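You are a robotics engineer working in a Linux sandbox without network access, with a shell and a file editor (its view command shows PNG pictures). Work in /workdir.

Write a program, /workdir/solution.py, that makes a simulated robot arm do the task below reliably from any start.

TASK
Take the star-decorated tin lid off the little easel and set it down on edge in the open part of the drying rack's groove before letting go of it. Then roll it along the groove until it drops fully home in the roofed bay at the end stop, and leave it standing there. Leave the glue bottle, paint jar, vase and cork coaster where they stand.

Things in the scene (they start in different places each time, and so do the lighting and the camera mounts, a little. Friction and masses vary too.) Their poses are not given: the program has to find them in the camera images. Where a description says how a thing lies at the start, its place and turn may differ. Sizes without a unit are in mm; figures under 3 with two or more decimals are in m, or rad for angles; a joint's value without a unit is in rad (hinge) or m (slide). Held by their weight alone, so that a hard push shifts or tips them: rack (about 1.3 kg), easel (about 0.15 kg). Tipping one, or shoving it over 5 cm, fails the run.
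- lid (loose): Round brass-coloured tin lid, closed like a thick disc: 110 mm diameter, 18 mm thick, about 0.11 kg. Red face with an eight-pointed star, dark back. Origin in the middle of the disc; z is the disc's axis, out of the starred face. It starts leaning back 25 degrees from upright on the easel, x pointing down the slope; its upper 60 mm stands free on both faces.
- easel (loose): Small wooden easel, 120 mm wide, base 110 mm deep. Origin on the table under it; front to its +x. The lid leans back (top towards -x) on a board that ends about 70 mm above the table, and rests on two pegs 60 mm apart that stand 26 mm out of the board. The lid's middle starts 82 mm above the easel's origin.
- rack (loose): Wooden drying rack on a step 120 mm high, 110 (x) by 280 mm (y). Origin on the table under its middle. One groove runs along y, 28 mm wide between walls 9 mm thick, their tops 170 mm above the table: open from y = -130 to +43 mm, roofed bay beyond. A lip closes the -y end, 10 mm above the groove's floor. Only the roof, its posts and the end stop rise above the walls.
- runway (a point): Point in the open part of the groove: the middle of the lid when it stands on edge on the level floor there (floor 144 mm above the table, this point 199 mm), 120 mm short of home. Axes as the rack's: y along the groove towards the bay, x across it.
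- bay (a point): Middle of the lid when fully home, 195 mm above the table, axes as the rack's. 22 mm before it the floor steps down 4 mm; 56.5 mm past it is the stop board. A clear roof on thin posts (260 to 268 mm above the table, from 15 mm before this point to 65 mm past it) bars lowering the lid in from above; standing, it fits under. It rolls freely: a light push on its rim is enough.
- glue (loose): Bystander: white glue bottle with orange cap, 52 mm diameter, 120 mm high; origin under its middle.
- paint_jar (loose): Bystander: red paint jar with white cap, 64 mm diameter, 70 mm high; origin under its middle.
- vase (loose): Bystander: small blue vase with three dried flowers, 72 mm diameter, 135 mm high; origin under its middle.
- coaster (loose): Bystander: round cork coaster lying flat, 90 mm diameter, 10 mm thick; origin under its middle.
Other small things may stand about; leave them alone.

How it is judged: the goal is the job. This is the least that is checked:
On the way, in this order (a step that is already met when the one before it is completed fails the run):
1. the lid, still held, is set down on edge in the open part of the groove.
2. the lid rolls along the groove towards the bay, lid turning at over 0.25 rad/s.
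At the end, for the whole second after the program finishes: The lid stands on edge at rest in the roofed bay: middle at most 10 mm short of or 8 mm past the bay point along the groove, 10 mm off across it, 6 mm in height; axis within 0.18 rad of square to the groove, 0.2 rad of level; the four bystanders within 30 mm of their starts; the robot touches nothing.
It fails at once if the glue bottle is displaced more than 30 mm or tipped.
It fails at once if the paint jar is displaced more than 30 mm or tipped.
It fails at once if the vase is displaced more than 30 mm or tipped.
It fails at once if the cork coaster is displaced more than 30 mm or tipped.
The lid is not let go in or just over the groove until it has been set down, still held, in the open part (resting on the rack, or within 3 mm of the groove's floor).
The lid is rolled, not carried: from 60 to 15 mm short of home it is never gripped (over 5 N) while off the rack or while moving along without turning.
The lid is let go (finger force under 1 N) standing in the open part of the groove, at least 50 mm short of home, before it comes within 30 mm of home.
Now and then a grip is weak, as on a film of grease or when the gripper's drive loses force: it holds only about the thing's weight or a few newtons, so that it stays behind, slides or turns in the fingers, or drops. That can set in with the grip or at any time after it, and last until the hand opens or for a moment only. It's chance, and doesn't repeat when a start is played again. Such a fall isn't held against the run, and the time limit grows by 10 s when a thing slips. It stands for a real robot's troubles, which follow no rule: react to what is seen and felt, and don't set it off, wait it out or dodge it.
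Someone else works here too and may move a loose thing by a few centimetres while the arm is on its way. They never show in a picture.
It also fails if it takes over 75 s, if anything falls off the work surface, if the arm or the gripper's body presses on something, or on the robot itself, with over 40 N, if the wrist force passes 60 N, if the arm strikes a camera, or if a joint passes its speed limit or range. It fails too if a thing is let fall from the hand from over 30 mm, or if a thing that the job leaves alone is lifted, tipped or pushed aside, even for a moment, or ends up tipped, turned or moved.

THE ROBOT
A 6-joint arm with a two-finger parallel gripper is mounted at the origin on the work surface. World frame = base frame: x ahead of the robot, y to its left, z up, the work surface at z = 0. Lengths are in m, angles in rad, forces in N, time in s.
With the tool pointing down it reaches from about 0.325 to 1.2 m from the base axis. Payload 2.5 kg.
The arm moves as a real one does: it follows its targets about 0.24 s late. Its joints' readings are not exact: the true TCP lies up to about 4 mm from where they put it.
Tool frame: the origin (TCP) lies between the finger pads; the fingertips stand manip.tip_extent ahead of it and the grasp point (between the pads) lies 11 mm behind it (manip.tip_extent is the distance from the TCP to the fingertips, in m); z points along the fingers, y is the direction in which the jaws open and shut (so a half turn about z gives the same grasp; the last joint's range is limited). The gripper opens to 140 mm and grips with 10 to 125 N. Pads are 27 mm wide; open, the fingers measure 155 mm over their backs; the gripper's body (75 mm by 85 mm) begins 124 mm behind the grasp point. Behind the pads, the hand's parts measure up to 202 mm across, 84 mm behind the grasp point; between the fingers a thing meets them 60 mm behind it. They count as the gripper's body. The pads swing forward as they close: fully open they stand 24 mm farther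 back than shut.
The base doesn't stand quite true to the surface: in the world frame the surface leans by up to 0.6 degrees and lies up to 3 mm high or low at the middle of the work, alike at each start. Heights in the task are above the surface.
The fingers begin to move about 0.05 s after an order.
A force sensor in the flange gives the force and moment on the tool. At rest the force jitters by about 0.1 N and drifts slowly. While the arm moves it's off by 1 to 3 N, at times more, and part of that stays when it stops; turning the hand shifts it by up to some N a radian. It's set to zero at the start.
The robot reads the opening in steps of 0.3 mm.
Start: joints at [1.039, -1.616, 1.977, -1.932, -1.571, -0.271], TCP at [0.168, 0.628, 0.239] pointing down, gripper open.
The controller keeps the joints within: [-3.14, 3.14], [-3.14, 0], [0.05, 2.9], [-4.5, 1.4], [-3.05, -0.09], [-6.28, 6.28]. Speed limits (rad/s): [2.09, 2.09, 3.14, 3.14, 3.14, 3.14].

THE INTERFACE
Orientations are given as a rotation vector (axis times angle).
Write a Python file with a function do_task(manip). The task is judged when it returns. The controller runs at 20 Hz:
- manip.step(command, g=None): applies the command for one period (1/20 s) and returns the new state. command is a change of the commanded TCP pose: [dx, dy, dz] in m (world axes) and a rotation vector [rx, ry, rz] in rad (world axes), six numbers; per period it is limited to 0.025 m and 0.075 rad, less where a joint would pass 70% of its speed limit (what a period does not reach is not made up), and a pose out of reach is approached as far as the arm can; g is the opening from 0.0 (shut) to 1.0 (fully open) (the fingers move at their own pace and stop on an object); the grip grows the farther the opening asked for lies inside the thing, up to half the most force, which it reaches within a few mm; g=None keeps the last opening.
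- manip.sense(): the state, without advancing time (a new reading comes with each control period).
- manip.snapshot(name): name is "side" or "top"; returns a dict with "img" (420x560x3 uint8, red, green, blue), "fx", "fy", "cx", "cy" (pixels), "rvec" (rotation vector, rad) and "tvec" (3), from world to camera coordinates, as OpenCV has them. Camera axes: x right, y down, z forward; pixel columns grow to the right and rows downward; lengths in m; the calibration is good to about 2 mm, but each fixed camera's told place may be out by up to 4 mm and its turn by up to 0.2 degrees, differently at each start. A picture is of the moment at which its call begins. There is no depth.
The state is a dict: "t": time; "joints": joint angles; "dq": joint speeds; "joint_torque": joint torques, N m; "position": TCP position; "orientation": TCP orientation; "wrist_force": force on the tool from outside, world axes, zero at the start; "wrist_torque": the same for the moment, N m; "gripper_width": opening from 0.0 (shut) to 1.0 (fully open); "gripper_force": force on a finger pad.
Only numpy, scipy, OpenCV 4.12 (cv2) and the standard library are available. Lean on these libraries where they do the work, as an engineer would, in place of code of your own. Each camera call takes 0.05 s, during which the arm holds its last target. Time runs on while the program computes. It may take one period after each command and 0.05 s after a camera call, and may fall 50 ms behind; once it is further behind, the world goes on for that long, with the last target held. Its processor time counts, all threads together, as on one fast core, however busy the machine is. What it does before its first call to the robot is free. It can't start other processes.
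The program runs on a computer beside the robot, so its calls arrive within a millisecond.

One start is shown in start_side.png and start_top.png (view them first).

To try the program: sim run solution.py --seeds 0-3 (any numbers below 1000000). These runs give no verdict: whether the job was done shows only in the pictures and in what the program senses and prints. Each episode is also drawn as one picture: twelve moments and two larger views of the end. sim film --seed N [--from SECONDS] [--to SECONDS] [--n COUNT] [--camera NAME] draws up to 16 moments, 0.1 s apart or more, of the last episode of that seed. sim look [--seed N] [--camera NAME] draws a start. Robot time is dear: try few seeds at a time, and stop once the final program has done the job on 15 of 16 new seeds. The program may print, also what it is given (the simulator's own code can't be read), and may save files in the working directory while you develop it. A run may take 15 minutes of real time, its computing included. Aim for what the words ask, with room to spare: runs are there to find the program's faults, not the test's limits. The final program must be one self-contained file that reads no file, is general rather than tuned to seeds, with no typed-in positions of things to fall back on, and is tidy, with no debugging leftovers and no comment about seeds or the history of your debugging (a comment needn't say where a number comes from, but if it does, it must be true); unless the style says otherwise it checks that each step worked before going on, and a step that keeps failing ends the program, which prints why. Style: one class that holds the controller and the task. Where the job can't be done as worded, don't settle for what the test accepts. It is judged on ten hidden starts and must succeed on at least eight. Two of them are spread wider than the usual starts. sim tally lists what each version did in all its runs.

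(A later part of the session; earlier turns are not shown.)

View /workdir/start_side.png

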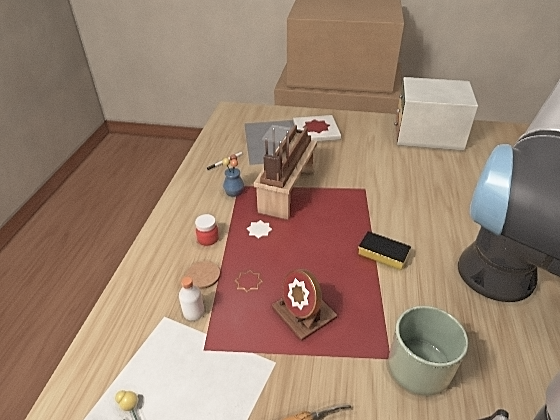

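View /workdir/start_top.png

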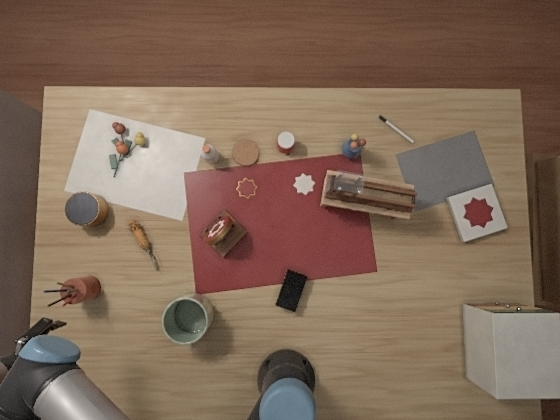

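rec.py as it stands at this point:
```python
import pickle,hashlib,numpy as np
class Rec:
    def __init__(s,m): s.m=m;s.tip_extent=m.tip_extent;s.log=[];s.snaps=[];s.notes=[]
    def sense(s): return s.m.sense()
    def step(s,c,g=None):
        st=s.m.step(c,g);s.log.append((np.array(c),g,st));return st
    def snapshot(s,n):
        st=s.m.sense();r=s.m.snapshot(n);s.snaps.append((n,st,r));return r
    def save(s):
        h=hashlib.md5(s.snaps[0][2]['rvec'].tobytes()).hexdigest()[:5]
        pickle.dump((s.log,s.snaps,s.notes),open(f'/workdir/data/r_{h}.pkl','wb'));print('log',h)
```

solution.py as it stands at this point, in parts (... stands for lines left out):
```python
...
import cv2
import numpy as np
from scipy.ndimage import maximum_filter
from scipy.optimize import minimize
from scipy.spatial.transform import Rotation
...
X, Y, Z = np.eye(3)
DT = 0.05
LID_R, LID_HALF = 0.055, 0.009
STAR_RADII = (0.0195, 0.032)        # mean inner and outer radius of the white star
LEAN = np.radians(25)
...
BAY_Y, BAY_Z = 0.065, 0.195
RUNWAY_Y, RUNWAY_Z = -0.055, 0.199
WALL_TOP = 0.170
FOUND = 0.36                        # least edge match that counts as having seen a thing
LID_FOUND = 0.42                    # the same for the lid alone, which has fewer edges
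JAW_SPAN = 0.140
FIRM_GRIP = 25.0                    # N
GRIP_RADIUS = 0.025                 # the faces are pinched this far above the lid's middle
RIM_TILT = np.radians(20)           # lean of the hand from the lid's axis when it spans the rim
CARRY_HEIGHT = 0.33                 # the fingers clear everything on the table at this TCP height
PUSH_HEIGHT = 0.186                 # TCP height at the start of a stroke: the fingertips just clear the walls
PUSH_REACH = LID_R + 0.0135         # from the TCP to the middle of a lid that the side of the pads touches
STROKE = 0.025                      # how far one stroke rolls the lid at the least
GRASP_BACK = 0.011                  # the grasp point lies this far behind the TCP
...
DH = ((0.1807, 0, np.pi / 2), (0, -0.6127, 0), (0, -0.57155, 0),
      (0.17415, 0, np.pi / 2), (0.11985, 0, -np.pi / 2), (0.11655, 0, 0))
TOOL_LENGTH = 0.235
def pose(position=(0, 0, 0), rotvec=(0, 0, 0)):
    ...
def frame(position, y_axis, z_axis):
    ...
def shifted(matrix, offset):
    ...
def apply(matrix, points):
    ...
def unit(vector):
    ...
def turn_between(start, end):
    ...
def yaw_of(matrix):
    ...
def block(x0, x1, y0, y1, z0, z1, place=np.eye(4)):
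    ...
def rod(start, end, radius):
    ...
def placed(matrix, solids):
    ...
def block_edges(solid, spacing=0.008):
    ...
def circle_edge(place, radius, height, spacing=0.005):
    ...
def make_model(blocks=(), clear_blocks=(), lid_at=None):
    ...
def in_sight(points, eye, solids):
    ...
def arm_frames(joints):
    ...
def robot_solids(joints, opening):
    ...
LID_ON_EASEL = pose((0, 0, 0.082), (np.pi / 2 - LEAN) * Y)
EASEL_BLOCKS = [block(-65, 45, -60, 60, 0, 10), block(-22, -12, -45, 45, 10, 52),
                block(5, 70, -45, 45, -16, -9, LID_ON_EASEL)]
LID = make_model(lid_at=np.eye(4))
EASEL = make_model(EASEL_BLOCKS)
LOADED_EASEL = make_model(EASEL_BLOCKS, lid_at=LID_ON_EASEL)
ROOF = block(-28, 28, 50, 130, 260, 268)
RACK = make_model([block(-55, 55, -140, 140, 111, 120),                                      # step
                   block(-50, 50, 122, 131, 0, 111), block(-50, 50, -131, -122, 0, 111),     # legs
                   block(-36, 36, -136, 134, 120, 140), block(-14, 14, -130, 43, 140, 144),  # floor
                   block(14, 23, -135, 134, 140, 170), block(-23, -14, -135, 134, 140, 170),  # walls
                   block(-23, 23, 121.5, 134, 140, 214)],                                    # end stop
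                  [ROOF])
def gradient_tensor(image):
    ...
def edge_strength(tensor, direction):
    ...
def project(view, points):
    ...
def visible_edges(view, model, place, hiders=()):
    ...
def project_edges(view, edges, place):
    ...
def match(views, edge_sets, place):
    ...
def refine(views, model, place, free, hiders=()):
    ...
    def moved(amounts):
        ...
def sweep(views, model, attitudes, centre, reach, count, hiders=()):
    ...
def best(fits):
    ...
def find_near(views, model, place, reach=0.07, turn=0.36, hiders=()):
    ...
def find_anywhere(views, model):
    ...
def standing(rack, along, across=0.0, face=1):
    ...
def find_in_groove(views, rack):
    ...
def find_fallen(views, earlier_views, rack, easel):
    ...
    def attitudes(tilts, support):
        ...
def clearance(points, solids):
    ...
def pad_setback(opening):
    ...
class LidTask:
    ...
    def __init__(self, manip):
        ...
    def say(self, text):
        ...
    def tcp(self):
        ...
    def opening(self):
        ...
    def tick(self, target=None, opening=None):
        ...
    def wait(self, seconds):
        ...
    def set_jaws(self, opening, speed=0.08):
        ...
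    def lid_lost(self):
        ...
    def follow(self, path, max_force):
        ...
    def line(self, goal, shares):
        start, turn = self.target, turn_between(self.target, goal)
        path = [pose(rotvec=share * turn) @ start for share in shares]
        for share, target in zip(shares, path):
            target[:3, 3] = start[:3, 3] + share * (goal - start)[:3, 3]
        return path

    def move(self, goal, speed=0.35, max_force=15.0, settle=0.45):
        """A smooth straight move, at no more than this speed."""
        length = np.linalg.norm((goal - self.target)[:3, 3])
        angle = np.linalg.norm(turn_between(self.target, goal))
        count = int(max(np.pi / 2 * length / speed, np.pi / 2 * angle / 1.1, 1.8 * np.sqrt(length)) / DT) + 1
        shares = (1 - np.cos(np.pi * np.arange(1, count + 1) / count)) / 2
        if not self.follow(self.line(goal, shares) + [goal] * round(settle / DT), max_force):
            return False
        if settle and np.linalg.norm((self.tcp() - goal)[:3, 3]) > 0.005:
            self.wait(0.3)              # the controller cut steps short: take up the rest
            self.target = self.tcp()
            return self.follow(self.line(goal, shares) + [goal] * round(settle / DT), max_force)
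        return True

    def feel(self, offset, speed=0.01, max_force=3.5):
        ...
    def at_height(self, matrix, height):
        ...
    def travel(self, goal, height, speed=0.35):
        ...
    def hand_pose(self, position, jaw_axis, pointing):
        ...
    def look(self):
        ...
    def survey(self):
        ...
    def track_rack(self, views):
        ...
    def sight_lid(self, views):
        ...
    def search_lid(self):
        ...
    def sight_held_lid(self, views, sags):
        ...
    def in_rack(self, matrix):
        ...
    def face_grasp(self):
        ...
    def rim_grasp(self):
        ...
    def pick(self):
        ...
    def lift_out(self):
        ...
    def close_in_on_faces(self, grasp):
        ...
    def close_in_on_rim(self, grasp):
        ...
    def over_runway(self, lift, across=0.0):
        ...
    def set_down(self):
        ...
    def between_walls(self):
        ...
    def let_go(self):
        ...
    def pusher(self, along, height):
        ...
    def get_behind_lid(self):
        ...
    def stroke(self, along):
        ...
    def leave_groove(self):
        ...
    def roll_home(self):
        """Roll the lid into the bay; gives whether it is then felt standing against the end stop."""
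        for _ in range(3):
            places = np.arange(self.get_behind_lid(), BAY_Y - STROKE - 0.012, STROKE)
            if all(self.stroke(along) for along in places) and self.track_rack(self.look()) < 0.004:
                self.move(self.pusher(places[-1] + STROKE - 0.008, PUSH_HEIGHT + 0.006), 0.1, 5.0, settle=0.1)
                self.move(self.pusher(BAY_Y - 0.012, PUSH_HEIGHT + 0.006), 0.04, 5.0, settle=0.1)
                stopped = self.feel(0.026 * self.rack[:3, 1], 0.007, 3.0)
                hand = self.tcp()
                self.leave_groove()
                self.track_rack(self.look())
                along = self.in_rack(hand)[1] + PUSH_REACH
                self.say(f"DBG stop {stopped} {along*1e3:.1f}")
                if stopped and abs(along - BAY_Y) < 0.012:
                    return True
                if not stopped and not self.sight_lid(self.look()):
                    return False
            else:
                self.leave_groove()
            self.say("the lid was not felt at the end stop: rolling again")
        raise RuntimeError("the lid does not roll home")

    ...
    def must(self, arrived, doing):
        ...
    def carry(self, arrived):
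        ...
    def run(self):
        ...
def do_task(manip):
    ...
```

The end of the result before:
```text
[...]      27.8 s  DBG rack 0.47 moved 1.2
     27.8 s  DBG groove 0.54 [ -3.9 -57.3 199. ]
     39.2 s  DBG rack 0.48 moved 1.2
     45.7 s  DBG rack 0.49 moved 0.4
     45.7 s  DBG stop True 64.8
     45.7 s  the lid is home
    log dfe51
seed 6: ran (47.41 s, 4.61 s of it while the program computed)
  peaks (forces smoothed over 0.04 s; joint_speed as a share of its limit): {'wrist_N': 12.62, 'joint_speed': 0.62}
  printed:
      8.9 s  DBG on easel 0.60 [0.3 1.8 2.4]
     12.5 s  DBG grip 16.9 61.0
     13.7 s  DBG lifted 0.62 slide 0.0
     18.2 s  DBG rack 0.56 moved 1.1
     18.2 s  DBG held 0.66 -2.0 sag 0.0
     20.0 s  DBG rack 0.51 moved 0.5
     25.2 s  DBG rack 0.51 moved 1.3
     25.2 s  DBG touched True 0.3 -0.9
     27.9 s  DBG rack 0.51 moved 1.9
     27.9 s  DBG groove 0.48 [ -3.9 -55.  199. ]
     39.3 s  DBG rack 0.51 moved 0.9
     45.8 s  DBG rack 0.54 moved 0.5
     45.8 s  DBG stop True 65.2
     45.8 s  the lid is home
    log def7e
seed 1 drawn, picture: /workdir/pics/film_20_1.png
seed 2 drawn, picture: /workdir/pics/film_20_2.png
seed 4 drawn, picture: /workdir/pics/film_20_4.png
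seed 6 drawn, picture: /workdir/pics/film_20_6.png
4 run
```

```bash
cd /workdir; python3 - <<'E'
s=open('body.py').read()
def rep(a,b):
    global s
    assert s.count(a)==1,a
    s=s.replace(a,b)
rep("max_force=15.0, settle=0.45):","max_force=15.0, settle=SETTLE):")
rep("if settle and np.linalg","if settle >= SETTLE and np.linalg")
rep("self.pusher(BAY_Y - 0.012, PUSH_HEIGHT + 0.006), 0.04, 5.0, settle=0.1)","self.pusher(BAY_Y - 0.016, PUSH_HEIGHT + 0.006), 0.04, 5.0, settle=0)")
rep("self.feel(0.026 * self.rack[:3, 1], 0.007, 3.0)","self.feel(0.033 * self.rack[:3, 1], 0.01, 3.0)")
rep("abs(along - BAY_Y) < 0.012","abs(along - BAY_Y) < 0.017")
open('body.py','w').write(s)
h=open('head.py').read()
h=h.replace("DT = 0.05\n","DT = 0.05\nSETTLE = 0.45                       # s for the arm to catch up with its target\n")
open('head.py','w').write(h)
E
cat head.py body.py > solution.py
cat > mkinj.sh <<'E'
cat > inj_$1.py <<F
import sys;sys.path.insert(0,'/workdir')
import solution
from rec import Rec
class Inj(Rec):
    t0=None;g=None;done=False
    def step(s,c,g=None):
        if g is not None: s.g=g
        st=s.m.sense()
        if s.t0 is None and st['gripper_force']>30: s.t0=st['t']
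        if s.t0 is not None and not s.done and st['t']-s.t0>$2:
            if st['t']-s.t0<$2+$3: return Rec.step(s,c,0.15)
            s.done=True;print('injected until',st['t'],st['position'].round(3))
        return Rec.step(s,c,s.g)
def do_task(m):
    r=Inj(m)
    try: solution.do_task(r)
    finally: r.save()
F
E
sh mkinj.sh a 2.0 0.4; sh mkinj.sh b 3.6 0.4; sim run inj_a.py --seeds 10,11; sim run inj_b.py --seeds 12,13
```

```text
seed 10: ran (63.93 s, 10.98 s of it while the program computed)
  peaks (forces smoothed over 0.04 s; joint_speed as a share of its limit): {'wrist_N': 37.82, 'joint_speed': 0.7}
  printed:
      8.3 s  DBG on easel 0.59 [0.8 1.8 2.6]
     11.9 s  DBG grip 16.9 61.0
     13.1 s  DBG lifted 0.60 slide 3.0
    injected until 13.925 [ 0.438 -0.13   0.22 ]
     14.1 s  the lid is not in hand: looking for it
     14.5 s  DBG on easel 0.30 [-1.8  1.4 -2.4]
     19.1 s  DBG rack 0.50 moved 2.2
     19.1 s  DBG on easel 0.31 [  2.1  -4.6 -12.2]
     19.1 s  DBG fallen 0.65 [ 0.347 -0.173  0.013] [0.   0.05 1.  ]
     19.1 s  DBG elsewhere 0.69 [ -68.8 -345.6   12.7]
     28.6 s  DBG elsewhere 0.66 [ -68.7 -345.9   12.8]
     34.9 s  DBG grip 108.9 17.2
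     34.9 s  no firm grip on the lid
     36.9 s  the lid is not in hand: looking for it
     42.5 s  DBG rack 0.50 moved 0.6
     42.5 s  DBG on easel 0.30 [  3.4  -5.7 -12.5]
     42.5 s  DBG fallen 0.65 [ 0.351 -0.176  0.013] [-0.01  0.05  1.  ]
     42.5 s  DBG elsewhere 0.69 [ -61.9 -348.    12.7]
     55.7 s  DBG elsewhere 0.66 [ -61.1 -347.3   13.3]
     62.0 s  DBG grip 106.2 62.2
     62.6 s  giving up: the hand ran into something while carrying the lid
    log 102cd
seed 11: ran (68.11 s, 9.96 s of it while the program computed)
  peaks (forces smoothed over 0.04 s; joint_speed as a share of its limit): {'wrist_N': 17.43, 'joint_speed': 0.61}
  printed:
      8.5 s  DBG on easel 0.60 [ 0.4 -0.1  0.4]
     12.1 s  DBG grip 16.9 60.9
     13.3 s  DBG lifted 0.57 slide -6.0
    injected until 14.1083 [ 0.468 -0.208  0.22 ]
     14.3 s  the lid is not in hand: looking for it
     14.7 s  DBG on easel 0.35 [ -5.6  14.9 -10.5]
     18.8 s  DBG rack 0.52 moved 1.2
     18.8 s  DBG on easel 0.44 [  0.5   1.1 -23.7]
     18.8 s  DBG fallen 0.69 [ 0.398 -0.149  0.018] [-0.03  0.09  1.  ]
     18.8 s  DBG elsewhere 0.72 [ -95.3 -364.4   18.5]
     29.8 s  DBG elsewhere 0.72 [ -94.9 -364.7   18.3]
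     34.2 s  DBG grip 105.6 64.9
     41.4 s  DBG rack 0.52 moved 0.2
     41.4 s  DBG held 0.62 -9.0 sag 6.0
     43.2 s  DBG rack 0.51 moved 0.3
     48.5 s  DBG rack 0.52 moved 0.7
     48.5 s  DBG touched True 0.9 -1.8
     53.3 s  DBG rack 0.51 moved 0.5
     53.3 s  DBG groove 0.55 [  0.8 -53.2 199. ]
     61.1 s  DBG rack 0.49 moved 0.3
     66.4 s  DBG rack 0.52 moved 0.8
     66.4 s  DBG stop True 66.3
     66.4 s  the lid is home
    log 78a2a
seed 10 drawn, picture: /workdir/pics/film_22_10.png
seed 11 drawn, picture: /workdir/pics/film_22_11.png
2 run
seed 12: stopped at 32.15 s: the arm or the gripper's body pressed on something with over 40 N (32.15 s, 8.57 s of it while the program computed)
  peaks (forces smoothed over 0.04 s; joint_speed as a share of its limit): {'wrist_N': 8.18, 'joint_speed': 0.41}
  printed:
      6.7 s  DBG on easel 0.70 [ 1.2 -0.8 -3.3]
     10.3 s  DBG grip 16.6 60.6
     11.5 s  DBG lifted 0.64 slide 0.0
    injected until 13.9083 [0.503 0.225 0.363]
     14.1 s  the lid is not in hand: looking for it
     14.5 s  DBG on easel 0.32 [  0.5 -10.5  -4.9]
     17.3 s  DBG rack 0.59 moved 0.7
     17.3 s  DBG on easel 0.28 [ 0.1 -0.5  0.3]
     17.3 s  DBG fallen 0.73 [0.301 0.014 0.011] [ 0.09  0.04 -1.  ]
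     17.3 s  DBG elsewhere 0.76 [-153.3  123.5   11.6]
     27.5 s  DBG elsewhere 0.76 [-153.1  123.4   11.6]
     30.4 s  DBG elsewhere 0.76 [-153.   123.4   11.7]
    log e4a15
seed 13: ran (68.97 s, 10.22 s of it while the program computed)
  peaks (forces smoothed over 0.04 s; joint_speed as a share of its limit): {'wrist_N': 37.16, 'joint_speed': 0.46}; upsets: ['rack was moved 32 mm at 42.7 s']
  printed:
      6.7 s  DBG on easel 0.62 [-0.  -0.8 -0.8]
     10.2 s  DBG grip 16.6 61.0
     11.4 s  DBG lifted 0.58 slide -3.0
    injected until 13.9 [0.523 0.213 0.363]
     14.1 s  the lid is not in hand: looking for it
     14.4 s  DBG on easel 0.27 [ 2.9 -2.2  1. ]
     17.3 s  DBG rack 0.51 moved 0.3
     17.3 s  DBG on easel 0.32 [ 8.  -7.4  1.8]
     17.3 s  DBG fallen 0.72 [0.457 0.032 0.01 ] [-0.    0.04  1.  ]
     17.3 s  DBG elsewhere 0.72 [-91.7 293.3  10. ]
     27.9 s  DBG elsewhere 0.72 [-91.4 293.4   9.9]
     34.0 s  DBG grip 105.9 64.9
     41.4 s  DBG rack 0.50 moved 0.7
     41.4 s  DBG held 0.61 -1.0 sag 9.0
     43.3 s  DBG rack 0.50 moved 31.8
     44.3 s  DBG rack 0.51 moved 0.4
     49.9 s  DBG rack 0.51 moved 0.7
     49.9 s  DBG touched True -0.1 -4.3
     54.6 s  DBG rack 0.49 moved 1.0
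     54.6 s  DBG groove 0.55 [ -0.2 -48.8 199. ]
     62.5 s  DBG rack 0.51 moved 0.8
     67.3 s  DBG rack 0.50 moved 2.4
     67.3 s  DBG stop True 60.0
     67.3 s  the lid is home
    log 0cac7
seed 12 drawn, picture: /workdir/pics/film_24_12.png
seed 13 drawn, picture: /workdir/pics/film_24_13.png
2 run
```

View /workdir/pics/film_22_10.png

View /workdir/pics/film_24_12.png

View /workdir/pics/film_24_13.png

```bash
cd /workdir; cat > lg.py <<'E'
import pickle,sys,numpy as np
from scipy.spatial.transform import Rotation as R
np.set_printoptions(suppress=True,linewidth=200)
log=pickle.load(open(f'data/r_{sys.argv[1]}.pkl','rb'))[0]
for c,g,s in [x for x in log if float(sys.argv[2])<=x[2]['t']<=float(sys.argv[3])][::int(sys.argv[4])]:
    print('%.2f'%s['t'],(s['position']*1e3).round(1),R.from_rotvec(s['orientation']).as_matrix()[:,2].round(2),s['wrist_force'].round(1),round(s['gripper_width']*140,1),round(s['gripper_force'],1),s['joints'].round(2))
E
python3 lg.py 102cd 29.5 35.2 4; echo; python3 lg.py 102cd 58 63 3; echo; python3 lg.py e4a15 28 33 4; echo; python3 lg.py 0cac7 29.5 35 3
```

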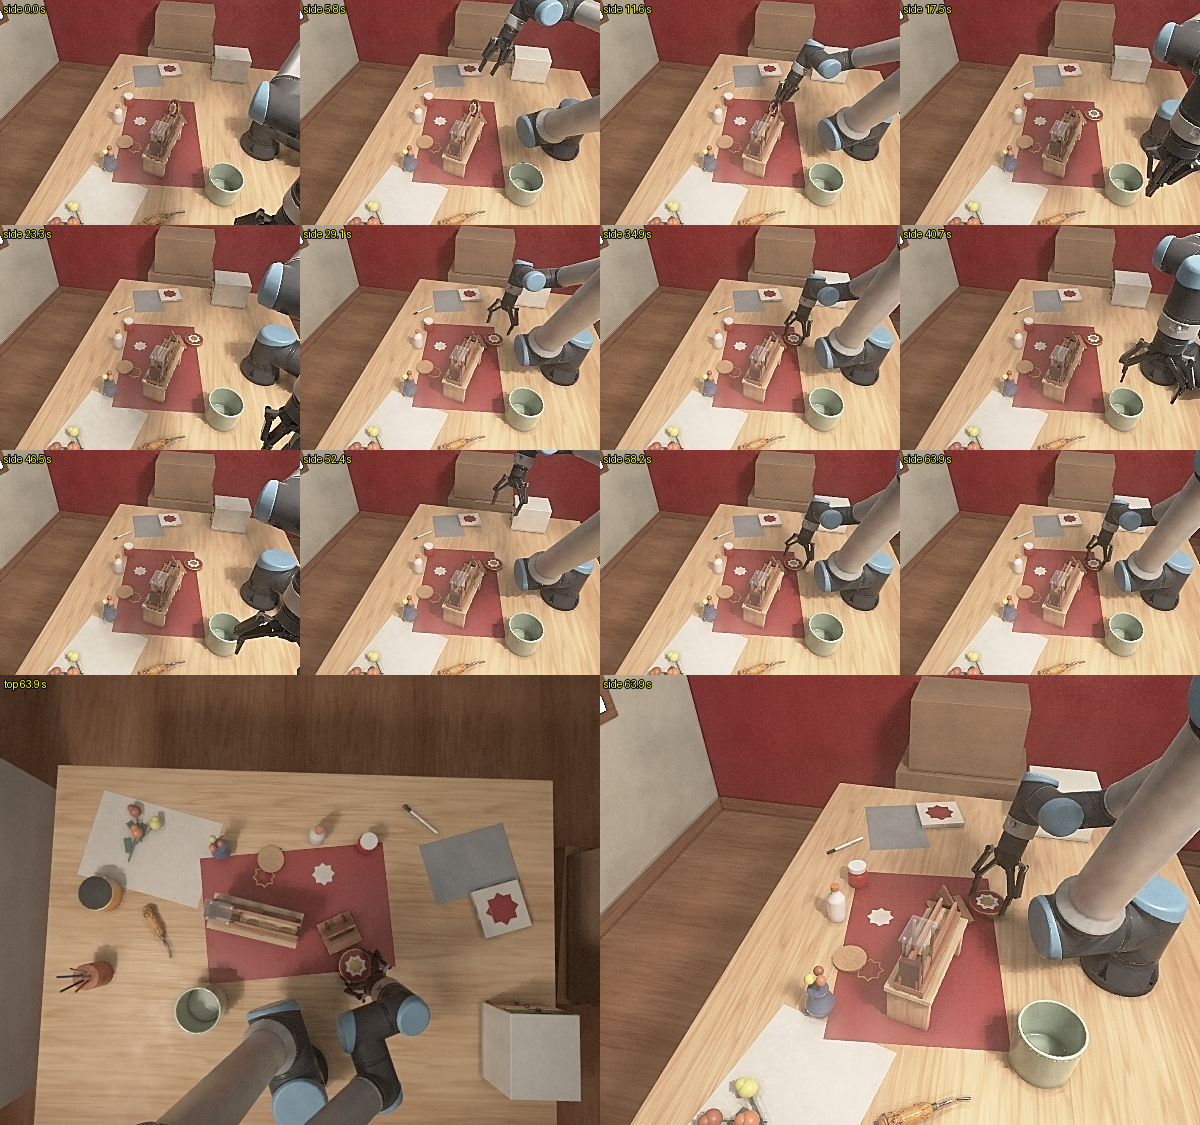

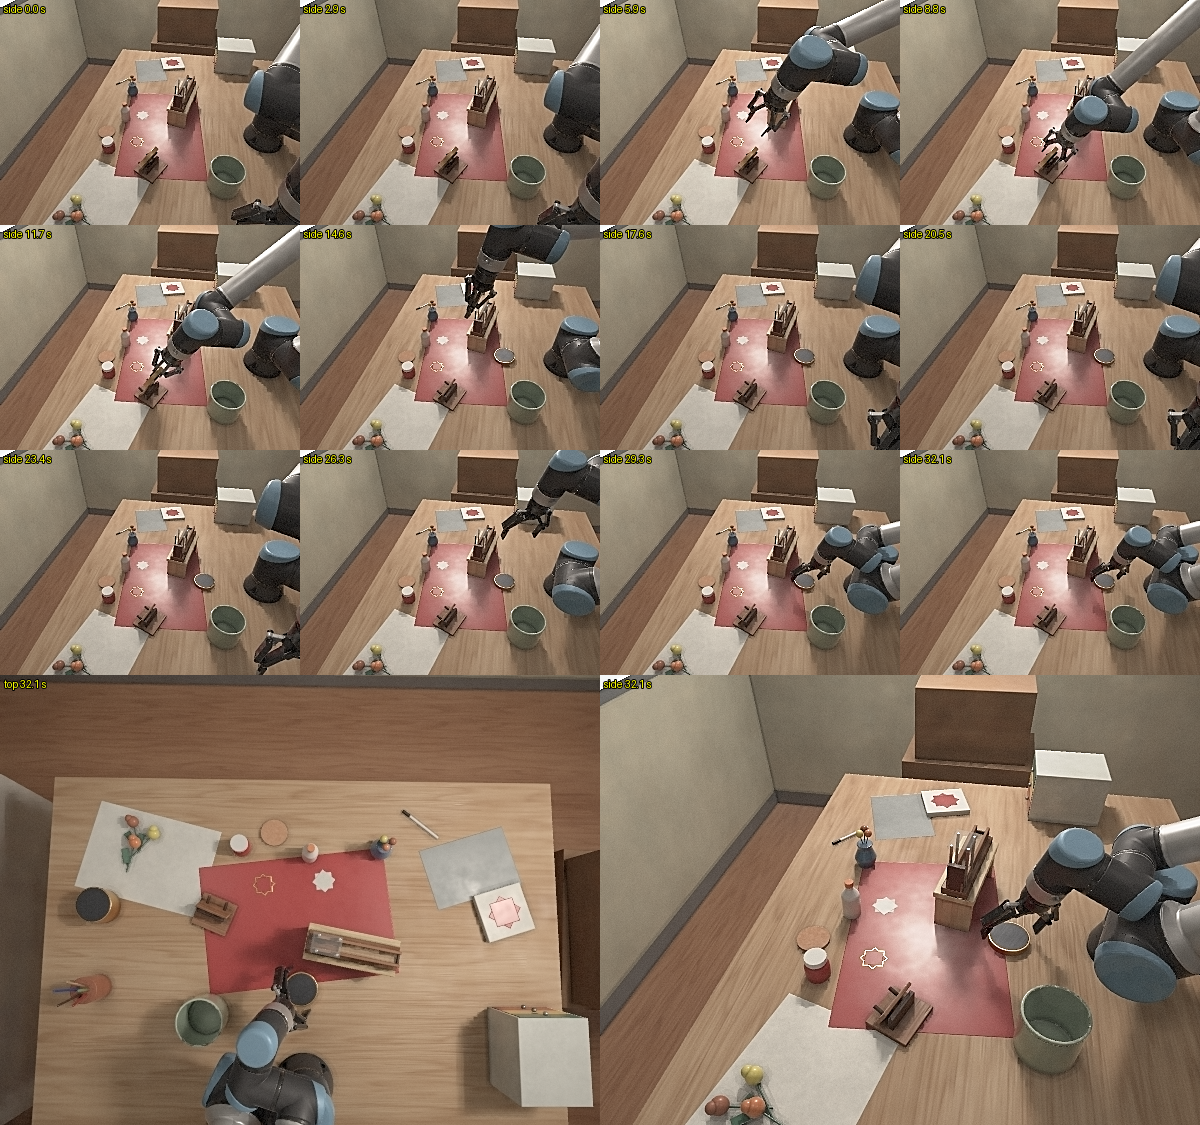

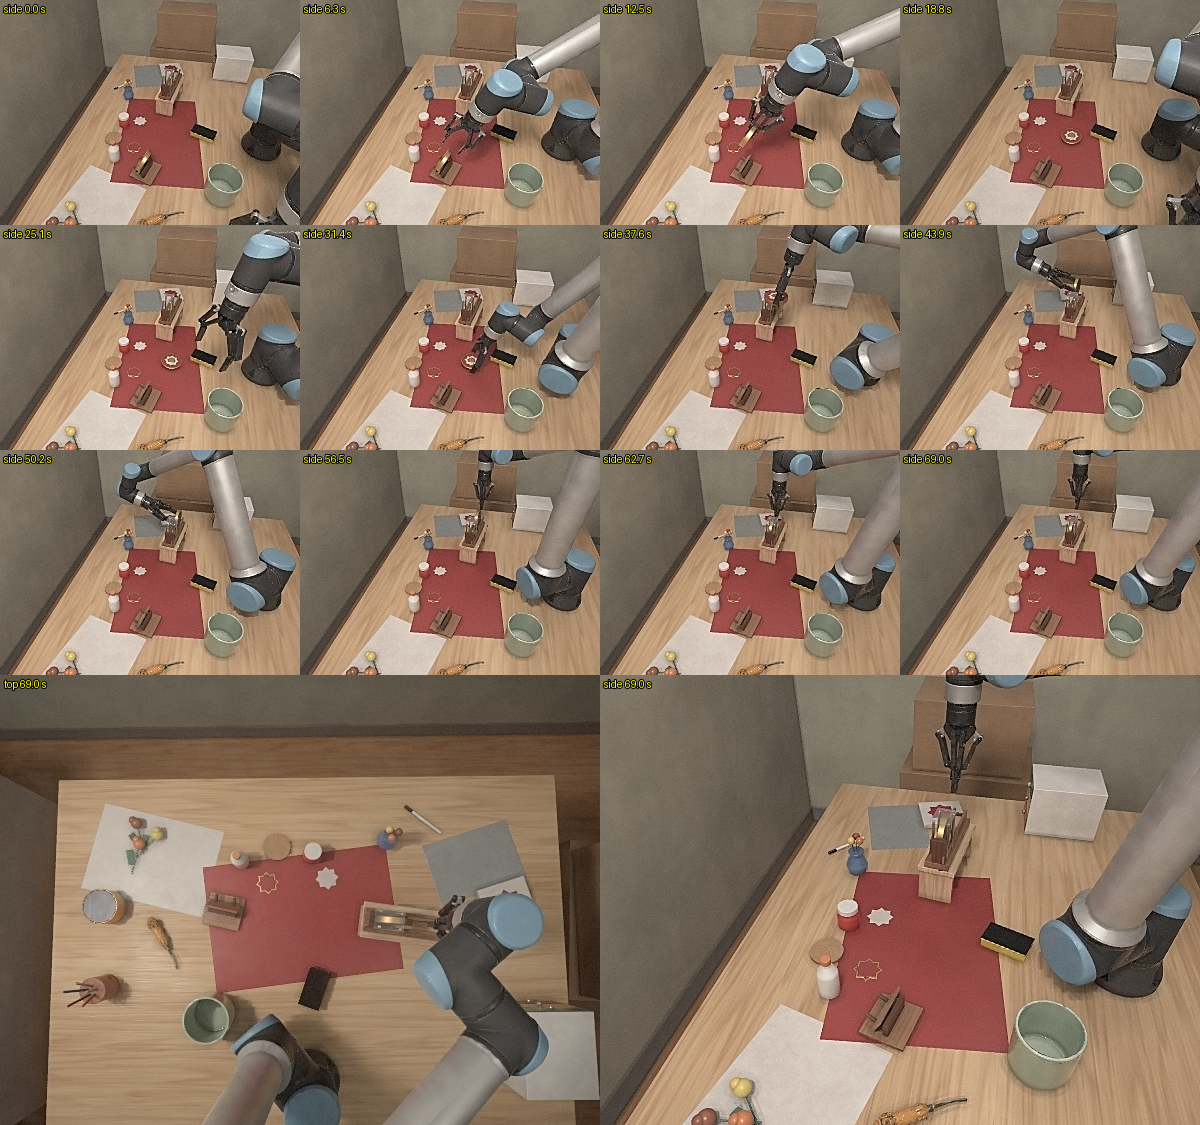

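```text
29.53 [ 346.4 -179.    47.1] [ 0.19  0.22 -0.96] [ 1.   1.1 -0.3] 140.1 0.0 [-1.22 -1.97  2.62 -2.07 -1.31 -2.19]
29.73 [ 349.8 -175.    34.7] [ 0.19  0.22 -0.96] [ 0.4  0.4 -0.7] 140.1 0.0 [-1.21 -1.94  2.63 -2.12 -1.31 -2.18]
29.93 [ 351.9 -172.4   26.9] [ 0.19  0.22 -0.96] [0.3 1.2 0.4] 140.1 0.0 [-1.2  -1.92  2.64 -2.15 -1.31 -2.17]
30.13 [ 352.7 -171.6   24.3] [ 0.19  0.22 -0.96] [0.6 1.3 0.1] 140.1 0.0 [-1.2  -1.92  2.64 -2.16 -1.31 -2.16]
30.33 [ 352.8 -171.5   22.6] [ 0.19  0.22 -0.96] [0.6 0.9 0. ] 140.1 0.0 [-1.19 -1.91  2.65 -2.16 -1.31 -2.16]
30.53 [ 352.9 -171.4   20.4] [ 0.19  0.22 -0.96] [0.9 1.6 0.4] 140.1 0.0 [-1.19 -1.91  2.65 -2.17 -1.31 -2.16]
30.73 [ 352.9 -171.4   18.1] [ 0.19  0.22 -0.96] [-0.1  1.   0.5] 140.1 0.0 [-1.19 -1.9   2.65 -2.18 -1.31 -2.16]
30.93 [ 352.9 -171.4   15.7] [ 0.19  0.22 -0.96] [0.1 1.4 0.5] 140.1 0.0 [-1.19 -1.9   2.65 -2.19 -1.31 -2.16]
31.13 [ 352.9 -171.4   13.4] [ 0.19  0.22 -0.96] [0.3 2.4 0.8] 140.1 0.0 [-1.19 -1.89  2.66 -2.19 -1.31 -2.16]
31.33 [ 352.9 -171.4   11. ] [ 0.19  0.22 -0.96] [0.2 1.6 0.5] 140.1 0.0 [-1.19 -1.89  2.66 -2.2  -1.31 -2.16]
31.53 [ 352.9 -171.4    8.6] [ 0.19  0.22 -0.96] [-0.   0.7 -0.3] 140.1 0.0 [-1.19 -1.88  2.66 -2.21 -1.31 -2.16]
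31.73 [ 352.9 -171.4    6.3] [ 0.19  0.22 -0.96] [0.2 1.6 0.2] 140.1 0.0 [-1.19 -1.87  2.66 -2.22 -1.31 -2.16]
31.93 [ 352.9 -171.4    3.9] [ 0.19  0.22 -0.96] [ 1.4  1.2 -0. ] 140.1 0.0 [-1.19 -1.87  2.67 -2.23 -1.31 -2.16]
32.13 [ 352.9 -171.4    1.5] [ 0.19  0.22 -0.96] [ 0.5  1.2 -0.2] 140.1 0.0 [-1.19 -1.86  2.67 -2.24 -1.31 -2.16]
32.33 [ 352.9 -171.4   -0.8] [ 0.19  0.22 -0.96] [0.6 0.8 0.1] 140.1 0.0 [-1.19 -1.86  2.67 -2.25 -1.31 -2.16]
32.53 [ 352.9 -171.4   -3.2] [ 0.19  0.22 -0.96] [-0.5  1.4 -0. ] 140.1 0.0 [-1.19 -1.85  2.68 -2.25 -1.31 -2.16]
32.73 [ 352.9 -171.4   -5.5] [ 0.19  0.22 -0.96] [-0.   1.4  0.8] 140.1 0.0 [-1.19 -1.84  2.68 -2.26 -1.31 -2.16]
32.93 [ 352.9 -171.4   -7.9] [ 0.19  0.22 -0.96] [0.2 0.8 1.1] 140.1 0.0 [-1.19 -1.84  2.68 -2.27 -1.31 -2.16]
33.13 [ 353.2 -171.7   -9.8] [ 0.19  0.22 -0.96] [-10.9   6.9  33.9] 140.1 16.9 [-1.19 -1.83  2.68 -2.28 -1.31 -2.16]
33.33 [ 355.4 -171.2   -9.6] [ 0.18  0.22 -0.96] [-16.4   2.7  17. ] 140.1 8.3 [-1.18 -1.83  2.68 -2.29 -1.32 -2.15]
33.53 [ 357.  -170.9   -9.2] [ 0.18  0.22 -0.96] [-5.3  1.1  5. ] 140.1 2.6 [-1.17 -1.82  2.68 -2.29 -1.32 -2.15]
33.73 [ 357.4 -170.7   -6.1] [ 0.18  0.22 -0.96] [ 0.2  1.3 -0.6] 140.1 0.0 [-1.17 -1.83  2.67 -2.28 -1.32 -2.15]
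33.93 [ 357.5 -170.9    0.7] [ 0.18  0.22 -0.96] [1.1 1.4 0.1] 140.1 0.0 [-1.17 -1.85  2.67 -2.25 -1.32 -2.15]
34.13 [ 357.5 -170.8    2.9] [ 0.18  0.22 -0.96] [0.4 0.5 0.4] 140.1 0.0 [-1.17 -1.86  2.66 -2.25 -1.32 -2.15]
34.33 [ 357.5 -170.8    3.4] [ 0.18  0.22 -0.96] [0.7 0.7 0.2] 124.8 0.0 [-1.17 -1.86  2.66 -2.24 -1.32 -2.15]
34.53 [ 357.6 -170.8    3.5] [ 0.18  0.22 -0.96] [-0.7  1.5  7.4] 109.6 6.3 [-1.17 -1.86  2.66 -2.24 -1.32 -2.15]
34.73 [ 357.9 -171.6    4.2] [ 0.18  0.21 -0.96] [ 1.3 -0.2  6.3] 105.9 75.4 [-1.17 -1.86  2.66 -2.24 -1.32 -2.15]
34.93 [ 357.6 -170.9    3.6] [ 0.18  0.22 -0.96] [0.7 0.8 1.5] 108.9 17.2 [-1.17 -1.86  2.66 -2.24 -1.32 -2.15]
35.13 [ 357.5 -170.8    3.5] [ 0.18  0.22 -0.96] [ 0.4  0.7 -0.1] 116.5 0.0 [-1.17 -1.86  2.66 -2.24 -1.32 -2.15]

58.03 [ 352.7 -174.1   16.8] [ 0.22  0.22 -0.95] [0.7 0.8 0.8] 140.1 0.0 [-1.23 -1.91  2.66 -2.18 -1.29 -2.18]
58.18 [ 352.7 -174.1   15. ] [ 0.22  0.22 -0.95] [0.4 1.1 0.7] 140.1 0.0 [-1.23 -1.91  2.67 -2.19 -1.29 -2.18]
58.33 [ 352.7 -174.1   13.3] [ 0.22  0.22 -0.95] [1.1 0.5 0.5] 140.1 0.0 [-1.23 -1.9   2.67 -2.19 -1.29 -2.18]
58.48 [ 352.7 -174.1   11.5] [ 0.22  0.22 -0.95] [0.8 0.2 0.5] 140.1 0.0 [-1.23 -1.9   2.67 -2.2  -1.29 -2.18]
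58.63 [ 352.7 -174.1    9.7] [ 0.22  0.22 -0.95] [ 0.2  1.4 -0.4] 140.1 0.0 [-1.23 -1.89  2.67 -2.21 -1.29 -2.18]
58.78 [ 352.7 -174.1    7.9] [ 0.22  0.22 -0.95] [0.5 1.5 0. ] 140.1 0.0 [-1.23 -1.89  2.67 -2.21 -1.29 -2.18]
58.93 [ 352.7 -174.1    6.2] [ 0.22  0.22 -0.95] [0.2 1.2 0.7] 140.1 0.0 [-1.23 -1.88  2.68 -2.22 -1.29 -2.18]
59.08 [ 352.7 -174.1    4.4] [ 0.22  0.22 -0.95] [0.6 1.1 0.3] 140.1 0.0 [-1.23 -1.88  2.68 -2.23 -1.29 -2.18]
59.23 [ 352.7 -174.1    2.6] [ 0.22  0.22 -0.95] [ 0.5  1.  -0.8] 140.1 0.0 [-1.23 -1.87  2.68 -2.23 -1.29 -2.18]
59.38 [ 352.7 -174.1    0.9] [ 0.22  0.22 -0.95] [0.5 1.6 0.8] 140.1 0.0 [-1.23 -1.87  2.68 -2.24 -1.29 -2.18]
59.53 [ 352.7 -174.1   -0.9] [ 0.22  0.22 -0.95] [1.  1.2 0.1] 140.1 0.0 [-1.23 -1.87  2.68 -2.25 -1.29 -2.18]
59.68 [ 352.7 -174.1   -2.7] [ 0.22  0.22 -0.95] [0.9 1.3 0.3] 140.1 0.0 [-1.23 -1.86  2.69 -2.25 -1.29 -2.18]
59.83 [ 352.7 -174.1   -4.5] [ 0.22  0.22 -0.95] [0.7 0.6 0. ] 140.1 0.0 [-1.23 -1.86  2.69 -2.26 -1.29 -2.18]
59.98 [ 352.7 -174.1   -6.2] [ 0.22  0.22 -0.95] [0.3 0.4 0.4] 140.1 0.0 [-1.23 -1.85  2.69 -2.27 -1.29 -2.18]
60.13 [ 352.8 -174.3   -7.9] [ 0.22  0.22 -0.95] [-3.6  4.7 23.2] 140.1 11.2 [-1.23 -1.85  2.69 -2.27 -1.29 -2.18]
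60.28 [ 352.9 -174.4   -7.9] [ 0.22  0.22 -0.95] [-4.2  6.8 24.2] 140.1 12.0 [-1.23 -1.85  2.69 -2.27 -1.29 -2.18]
60.43 [ 352.8 -174.3   -7.6] [ 0.22  0.22 -0.95] [-1.6  3.5 12.5] 140.1 6.2 [-1.23 -1.85  2.69 -2.27 -1.29 -2.18]
60.58 [ 352.8 -174.2   -7.4] [ 0.22  0.22 -0.95] [-1.1  2.8  8.5] 140.1 4.2 [-1.23 -1.85  2.69 -2.27 -1.29 -2.18]
60.73 [ 352.7 -174.1   -6.1] [ 0.22  0.22 -0.95] [-0.3  1.2 -0.8] 140.1 0.0 [-1.23 -1.85  2.69 -2.27 -1.29 -2.18]
60.88 [ 352.8 -174.2   -0.5] [ 0.22  0.22 -0.95] [ 0.4  2.  -0.1] 140.1 0.0 [-1.23 -1.87  2.68 -2.25 -1.29 -2.18]
61.03 [ 352.8 -174.2    3.2] [ 0.22  0.22 -0.95] [ 0.5  1.  -0.7] 140.1 0.0 [-1.23 -1.88  2.68 -2.23 -1.29 -2.18]
61.18 [ 352.8 -174.2    4.5] [ 0.22  0.22 -0.95] [ 1.6  0.9 -0.4] 140.1 0.0 [-1.23 -1.88  2.68 -2.23 -1.29 -2.18]
61.33 [ 352.8 -174.2    4.9] [ 0.22  0.22 -0.95] [ 1.4  0.9 -0.4] 128.8 0.0 [-1.23 -1.88  2.68 -2.22 -1.29 -2.18]
61.48 [ 352.7 -174.1    5.1] [ 0.22  0.22 -0.95] [ 1.3  0.8 -0.7] 117.2 0.0 [-1.23 -1.88  2.68 -2.22 -1.29 -2.18]
61.63 [ 353.3 -175.     5.8] [ 0.22  0.22 -0.95] [-2.7  4.4 22.7] 106.9 48.4 [-1.23 -1.88  2.68 -2.22 -1.29 -2.18]
61.78 [ 353.4 -175.2    6.1] [ 0.22  0.22 -0.95] [-3.2  4.7 28.1] 106.2 62.2 [-1.23 -1.88  2.68 -2.22 -1.29 -2.18]
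61.93 [ 353.4 -175.2    6.1] [ 0.22  0.22 -0.95] [-3.2  4.4 28. ] 106.2 62.2 [-1.23 -1.88  2.68 -2.22 -1.29 -2.18]
62.08 [ 353.4 -175.2    6.1] [ 0.22  0.22 -0.95] [-2.8  4.  25.8] 106.2 62.7 [-1.23 -1.88  2.68 -2.22 -1.29 -2.18]
62.23 [ 352.8 -174.3    7.1] [ 0.22  0.22 -0.95] [-0.1  1.1 -2.4] 105.9 69.3 [-1.23 -1.89  2.67 -2.22 -1.29 -2.18]
62.38 [ 352.9 -174.5    7.9] [ 0.22  0.22 -0.95] [ 0.4  1.5 -1.6] 105.9 69.3 [-1.23 -1.89  2.67 -2.21 -1.29 -2.18]
62.53 [ 353.  -174.7    7. ] [ 0.22  0.22 -0.95] [ 0.5  1.6 -1.2] 105.9 69.3 [-1.23 -1.89  2.67 -2.22 -1.29 -2.18]

28.02 [288.1  31.6  70.8] [ 0.21 -0.27 -0.94] [-0.  -1.   0.9] 140.1 0.0 [-0.23 -2.45  2.82 -2.22 -1.79 -2.21]
28.22 [291.1  27.9  61.6] [ 0.21 -0.27 -0.94] [-0.2 -0.6  1. ] 140.1 0.0 [-0.25 -2.42  2.83 -2.27 -1.79 -2.23]
28.42 [295.1  22.9  48.8] [ 0.21 -0.27 -0.94] [ 0.  -0.8  1.3] 140.1 0.0 [-0.27 -2.38  2.85 -2.33 -1.78 -2.25]
28.62 [299.   17.8  36.1] [ 0.21 -0.27 -0.94] [ 0.2 -1.   0.5] 140.1 0.0 [-0.29 -2.34  2.87 -2.4  -1.77 -2.27]
28.82 [301.6  14.3  27. ] [ 0.21 -0.27 -0.94] [-0.3 -0.6  0.5] 140.1 0.0 [-0.31 -2.3   2.89 -2.45 -1.77 -2.28]
29.02 [303.4  12.6  24.6] [ 0.21 -0.28 -0.94] [ 0.4 -0.8  0.6] 140.1 0.0 [-0.31 -2.28  2.89 -2.48 -1.77 -2.29]
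29.22 [302.8  13.   24.8] [ 0.21 -0.27 -0.94] [-0.6 -0.9  0.7] 140.1 0.0 [-0.31 -2.29  2.89 -2.47 -1.77 -2.29]
29.42 [302.4  13.2  24.8] [ 0.21 -0.27 -0.94] [-0.5 -0.3  0.7] 140.1 0.0 [-0.31 -2.29  2.89 -2.47 -1.77 -2.29]
29.62 [301.3  14.4  27.3] [ 0.21 -0.27 -0.94] [ 0.5 -1.3 -0.4] 140.1 0.0 [-0.31 -2.3   2.89 -2.45 -1.77 -2.28]
29.82 [297.2  20.2  42.1] [ 0.21 -0.27 -0.94] [-0.  -1.3  0.5] 140.1 0.0 [-0.28 -2.36  2.86 -2.37 -1.78 -2.26]
30.02 [291.4  28.1  62.4] [ 0.21 -0.27 -0.94] [ 0.9 -0.6 -0.4] 140.1 0.0 [-0.25 -2.42  2.83 -2.26 -1.79 -2.23]
30.22 [288.1  31.9  72. ] [ 0.21 -0.27 -0.94] [-0.6 -0.4  0.1] 140.1 0.0 [-0.23 -2.45  2.81 -2.22 -1.79 -2.21]
30.42 [287.1  32.8  74.3] [ 0.21 -0.27 -0.94] [-0.5 -1.7  0. ] 140.1 0.0 [-0.23 -2.45  2.81 -2.21 -1.79 -2.21]
30.72 [287.   32.9  74.5] [ 0.21 -0.27 -0.94] [-0.4 -1.  -0.1] 140.1 0.0 [-0.23 -2.45  2.81 -2.21 -1.79 -2.21]
30.92 [288.2  31.4  70.8] [ 0.21 -0.27 -0.94] [-0.7 -0.8  0.6] 140.1 0.0 [-0.23 -2.45  2.82 -2.22 -1.79 -2.21]
31.12 [291.2  27.8  61.6] [ 0.21 -0.27 -0.94] [ 0.3 -0.5  0.9] 140.1 0.0 [-0.25 -2.42  2.83 -2.27 -1.79 -2.23]
31.32 [295.2  22.8  48.9] [ 0.21 -0.27 -0.94] [ 0.  -0.9  0.5] 140.1 0.0 [-0.27 -2.38  2.85 -2.33 -1.78 -2.25]
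31.52 [299.1  17.8  36.2] [ 0.21 -0.27 -0.94] [-0.8 -1.1  0.5] 140.1 0.0 [-0.29 -2.34  2.87 -2.4  -1.77 -2.27]
31.72 [301.7  14.2  27.1] [ 0.21 -0.27 -0.94] [ 0.1 -2.1  0.3] 140.1 0.0 [-0.31 -2.3   2.89 -2.45 -1.77 -2.28]
31.92 [303.5  12.6  24.5] [ 0.21 -0.27 -0.94] [ 0.1 -2.1  1.4] 140.1 0.0 [-0.31 -2.28  2.89 -2.48 -1.77 -2.29]
32.12 [304.9  11.9  24.3] [ 0.22 -0.28 -0.94] [-0.2 -0.8  1.4] 140.1 0.0 [-0.31 -2.28  2.89 -2.49 -1.77 -2.29]

29.53 [459.4  31.8  21.1] [ 0.35 -0.01 -0.94] [ 2.1  3.3 -1.3] 140.1 0.0 [-0.43 -1.84  2.77 -2.84 -1.44 -0.48]
29.68 [459.6  31.8  19.8] [ 0.35 -0.01 -0.94] [ 2.2  3.  -1.3] 140.1 0.0 [-0.43 -1.83  2.77 -2.84 -1.44 -0.48]
29.83 [459.6  31.8  18.2] [ 0.35 -0.01 -0.94] [ 2.1  3.4 -0.7] 140.1 0.0 [-0.43 -1.82  2.77 -2.85 -1.44 -0.48]
29.98 [459.6  31.8  16.4] [ 0.35 -0.01 -0.94] [2.  4.  0.1] 140.1 0.0 [-0.43 -1.82  2.78 -2.86 -1.44 -0.48]
30.13 [459.6  31.8  14.7] [ 0.35 -0.01 -0.94] [ 2.   3.1 -0.5] 140.1 0.0 [-0.43 -1.81  2.78 -2.87 -1.44 -0.48]
30.28 [459.6  31.8  12.9] [ 0.35 -0.01 -0.94] [ 2.   3.4 -0.3] 140.1 0.0 [-0.43 -1.81  2.78 -2.87 -1.44 -0.48]
30.43 [459.6  31.8  11.1] [ 0.35 -0.01 -0.94] [ 2.3  3.6 -0.1] 140.1 0.0 [-0.43 -1.8   2.78 -2.88 -1.44 -0.48]
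30.58 [459.6  31.8   9.3] [ 0.35 -0.01 -0.94] [ 2.4  3.5 -0.4] 140.1 0.0 [-0.43 -1.79  2.78 -2.89 -1.44 -0.48]
30.73 [459.6  31.8   7.6] [ 0.35 -0.01 -0.94] [1.8 3.  0.2] 140.1 0.0 [-0.43 -1.78  2.79 -2.9  -1.44 -0.48]
30.88 [459.6  31.8   5.8] [ 0.35 -0.01 -0.94] [ 1.9  3.9 -0.3] 140.1 0.0 [-0.43 -1.78  2.79 -2.91 -1.44 -0.48]
31.03 [459.6  31.8   4. ] [ 0.35 -0.01 -0.94] [2.  3.5 0.2] 140.1 0.0 [-0.43 -1.77  2.79 -2.92 -1.44 -0.48]
31.18 [459.6  31.8   2.3] [ 0.35 -0.01 -0.94] [2.3 3.2 0.2] 140.1 0.0 [-0.43 -1.76  2.79 -2.93 -1.44 -0.48]
31.33 [459.6  31.8   0.5] [ 0.35 -0.01 -0.94] [ 2.2  3.4 -0.3] 140.1 0.0 [-0.43 -1.76  2.79 -2.94 -1.44 -0.48]
31.48 [459.6  31.8  -1.3] [ 0.35 -0.01 -0.94] [ 2.   3.6 -0.2] 140.1 0.0 [-0.43 -1.75  2.79 -2.94 -1.44 -0.48]
31.63 [459.6  31.8  -3.1] [ 0.35 -0.01 -0.94] [ 2.5  2.9 -0.4] 140.1 0.0 [-0.43 -1.74  2.8  -2.95 -1.44 -0.48]
31.78 [459.6  31.8  -4.8] [ 0.35 -0.01 -0.94] [ 2.6  3.2 -0.3] 140.1 0.0 [-0.43 -1.73  2.8  -2.96 -1.44 -0.48]
31.93 [459.6  31.8  -6.6] [ 0.35 -0.01 -0.94] [1.8 3.8 0.2] 140.1 0.0 [-0.43 -1.73  2.8  -2.97 -1.44 -0.48]
32.08 [459.6  31.8  -8.4] [ 0.35 -0.01 -0.94] [2.2 2.9 0.1] 140.1 0.1 [-0.43 -1.72  2.8  -2.98 -1.44 -0.48]
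32.23 [460.1  31.8  -9.5] [ 0.35 -0.01 -0.94] [-16.5   2.4  35.5] 140.1 17.7 [-0.43 -1.71  2.8  -2.99 -1.44 -0.48]
32.38 [460.   31.8  -9.2] [ 0.35 -0.01 -0.94] [-9.4  3.1 20.8] 140.1 10.2 [-0.43 -1.71  2.8  -2.99 -1.44 -0.48]
32.53 [459.9  31.8  -8.9] [ 0.35 -0.01 -0.94] [-3.3  3.2 11. ] 140.1 5.5 [-0.43 -1.72  2.8  -2.99 -1.44 -0.48]
32.68 [459.8  31.8  -8.8] [ 0.35 -0.01 -0.94] [-1.3  3.4  6.7] 140.1 3.3 [-0.43 -1.72  2.8  -2.98 -1.44 -0.48]
32.83 [459.6  31.8  -6. ] [ 0.35 -0.01 -0.94] [ 2.9  3.5 -1.3] 140.1 0.0 [-0.43 -1.73  2.8  -2.97 -1.44 -0.48]
32.98 [459.8  31.8  -0.3] [ 0.35 -0.01 -0.94] [ 1.9  3.4 -0.7] 140.1 0.0 [-0.43 -1.75  2.79 -2.94 -1.44 -0.48]
33.13 [459.8  31.8   2.4] [ 0.35 -0.01 -0.94] [ 2.1  4.3 -0.6] 140.1 0.0 [-0.43 -1.76  2.79 -2.93 -1.44 -0.48]
33.28 [459.8  31.8   3.3] [ 0.35 -0.01 -0.94] [ 2.1  4.2 -0.7] 136.5 0.0 [-0.43 -1.77  2.79 -2.92 -1.44 -0.48]
33.43 [459.7  31.8   3.6] [ 0.35 -0.01 -0.94] [ 2.1  3.7 -0.8] 124.8 0.0 [-0.43 -1.77  2.79 -2.92 -1.44 -0.48]
33.58 [459.8  31.8   3.7] [ 0.35 -0.01 -0.94] [ 2.1  3.4 -1. ] 113.2 0.0 [-0.43 -1.77  2.79 -2.92 -1.44 -0.48]
33.73 [461.1  31.5   4.8] [ 0.35 -0.02 -0.94] [-0.6  5.  17.2] 105.9 64.8 [-0.43 -1.77  2.79 -2.92 -1.44 -0.48]
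33.88 [461.1  31.5   4.8] [ 0.35 -0.01 -0.94] [ 0.5  5.1 16.5] 105.9 64.8 [-0.43 -1.77  2.79 -2.92 -1.44 -0.48]
34.03 [461.1  31.5   4.8] [ 0.35 -0.01 -0.94] [ 0.5  4.9 16.7] 105.9 64.9 [-0.43 -1.77  2.79 -2.92 -1.44 -0.48]
34.18 [460.9  31.5   4.9] [ 0.35 -0.01 -0.94] [3.8 4.2 8.2] 105.6 67.1 [-0.43 -1.77  2.79 -2.92 -1.44 -0.48]
34.33 [459.6  31.9   7.1] [ 0.35 -0.01 -0.94] [ 1.5  3.4 -2.2] 105.6 69.3 [-0.43 -1.78  2.79 -2.9  -1.44 -0.48]
34.48 [459.6  31.8  15.8] [ 0.35 -0.01 -0.94] [ 1.8  2.3 -2.4] 105.6 69.3 [-0.43 -1.82  2.78 -2.86 -1.44 -0.48]
34.63 [459.8  31.8  27.7] [ 0.35 -0.01 -0.94] [ 2.3  3.8 -2.4] 105.6 69.3 [-0.43 -1.86  2.76 -2.81 -1.44 -0.48]
34.78 [459.9  31.8  37.3] [ 0.35 -0.01 -0.94] [ 1.7  3.8 -2.5] 105.6 69.3 [-0.43 -1.89  2.75 -2.76 -1.44 -0.48]
34.93 [459.7  31.8  43.1] [ 0.35 -0.01 -0.94] [ 2.3  3.8 -2.1] 105.6 69.3 [-0.43 -1.91  2.75 -2.74 -1.44 -0.48]
```

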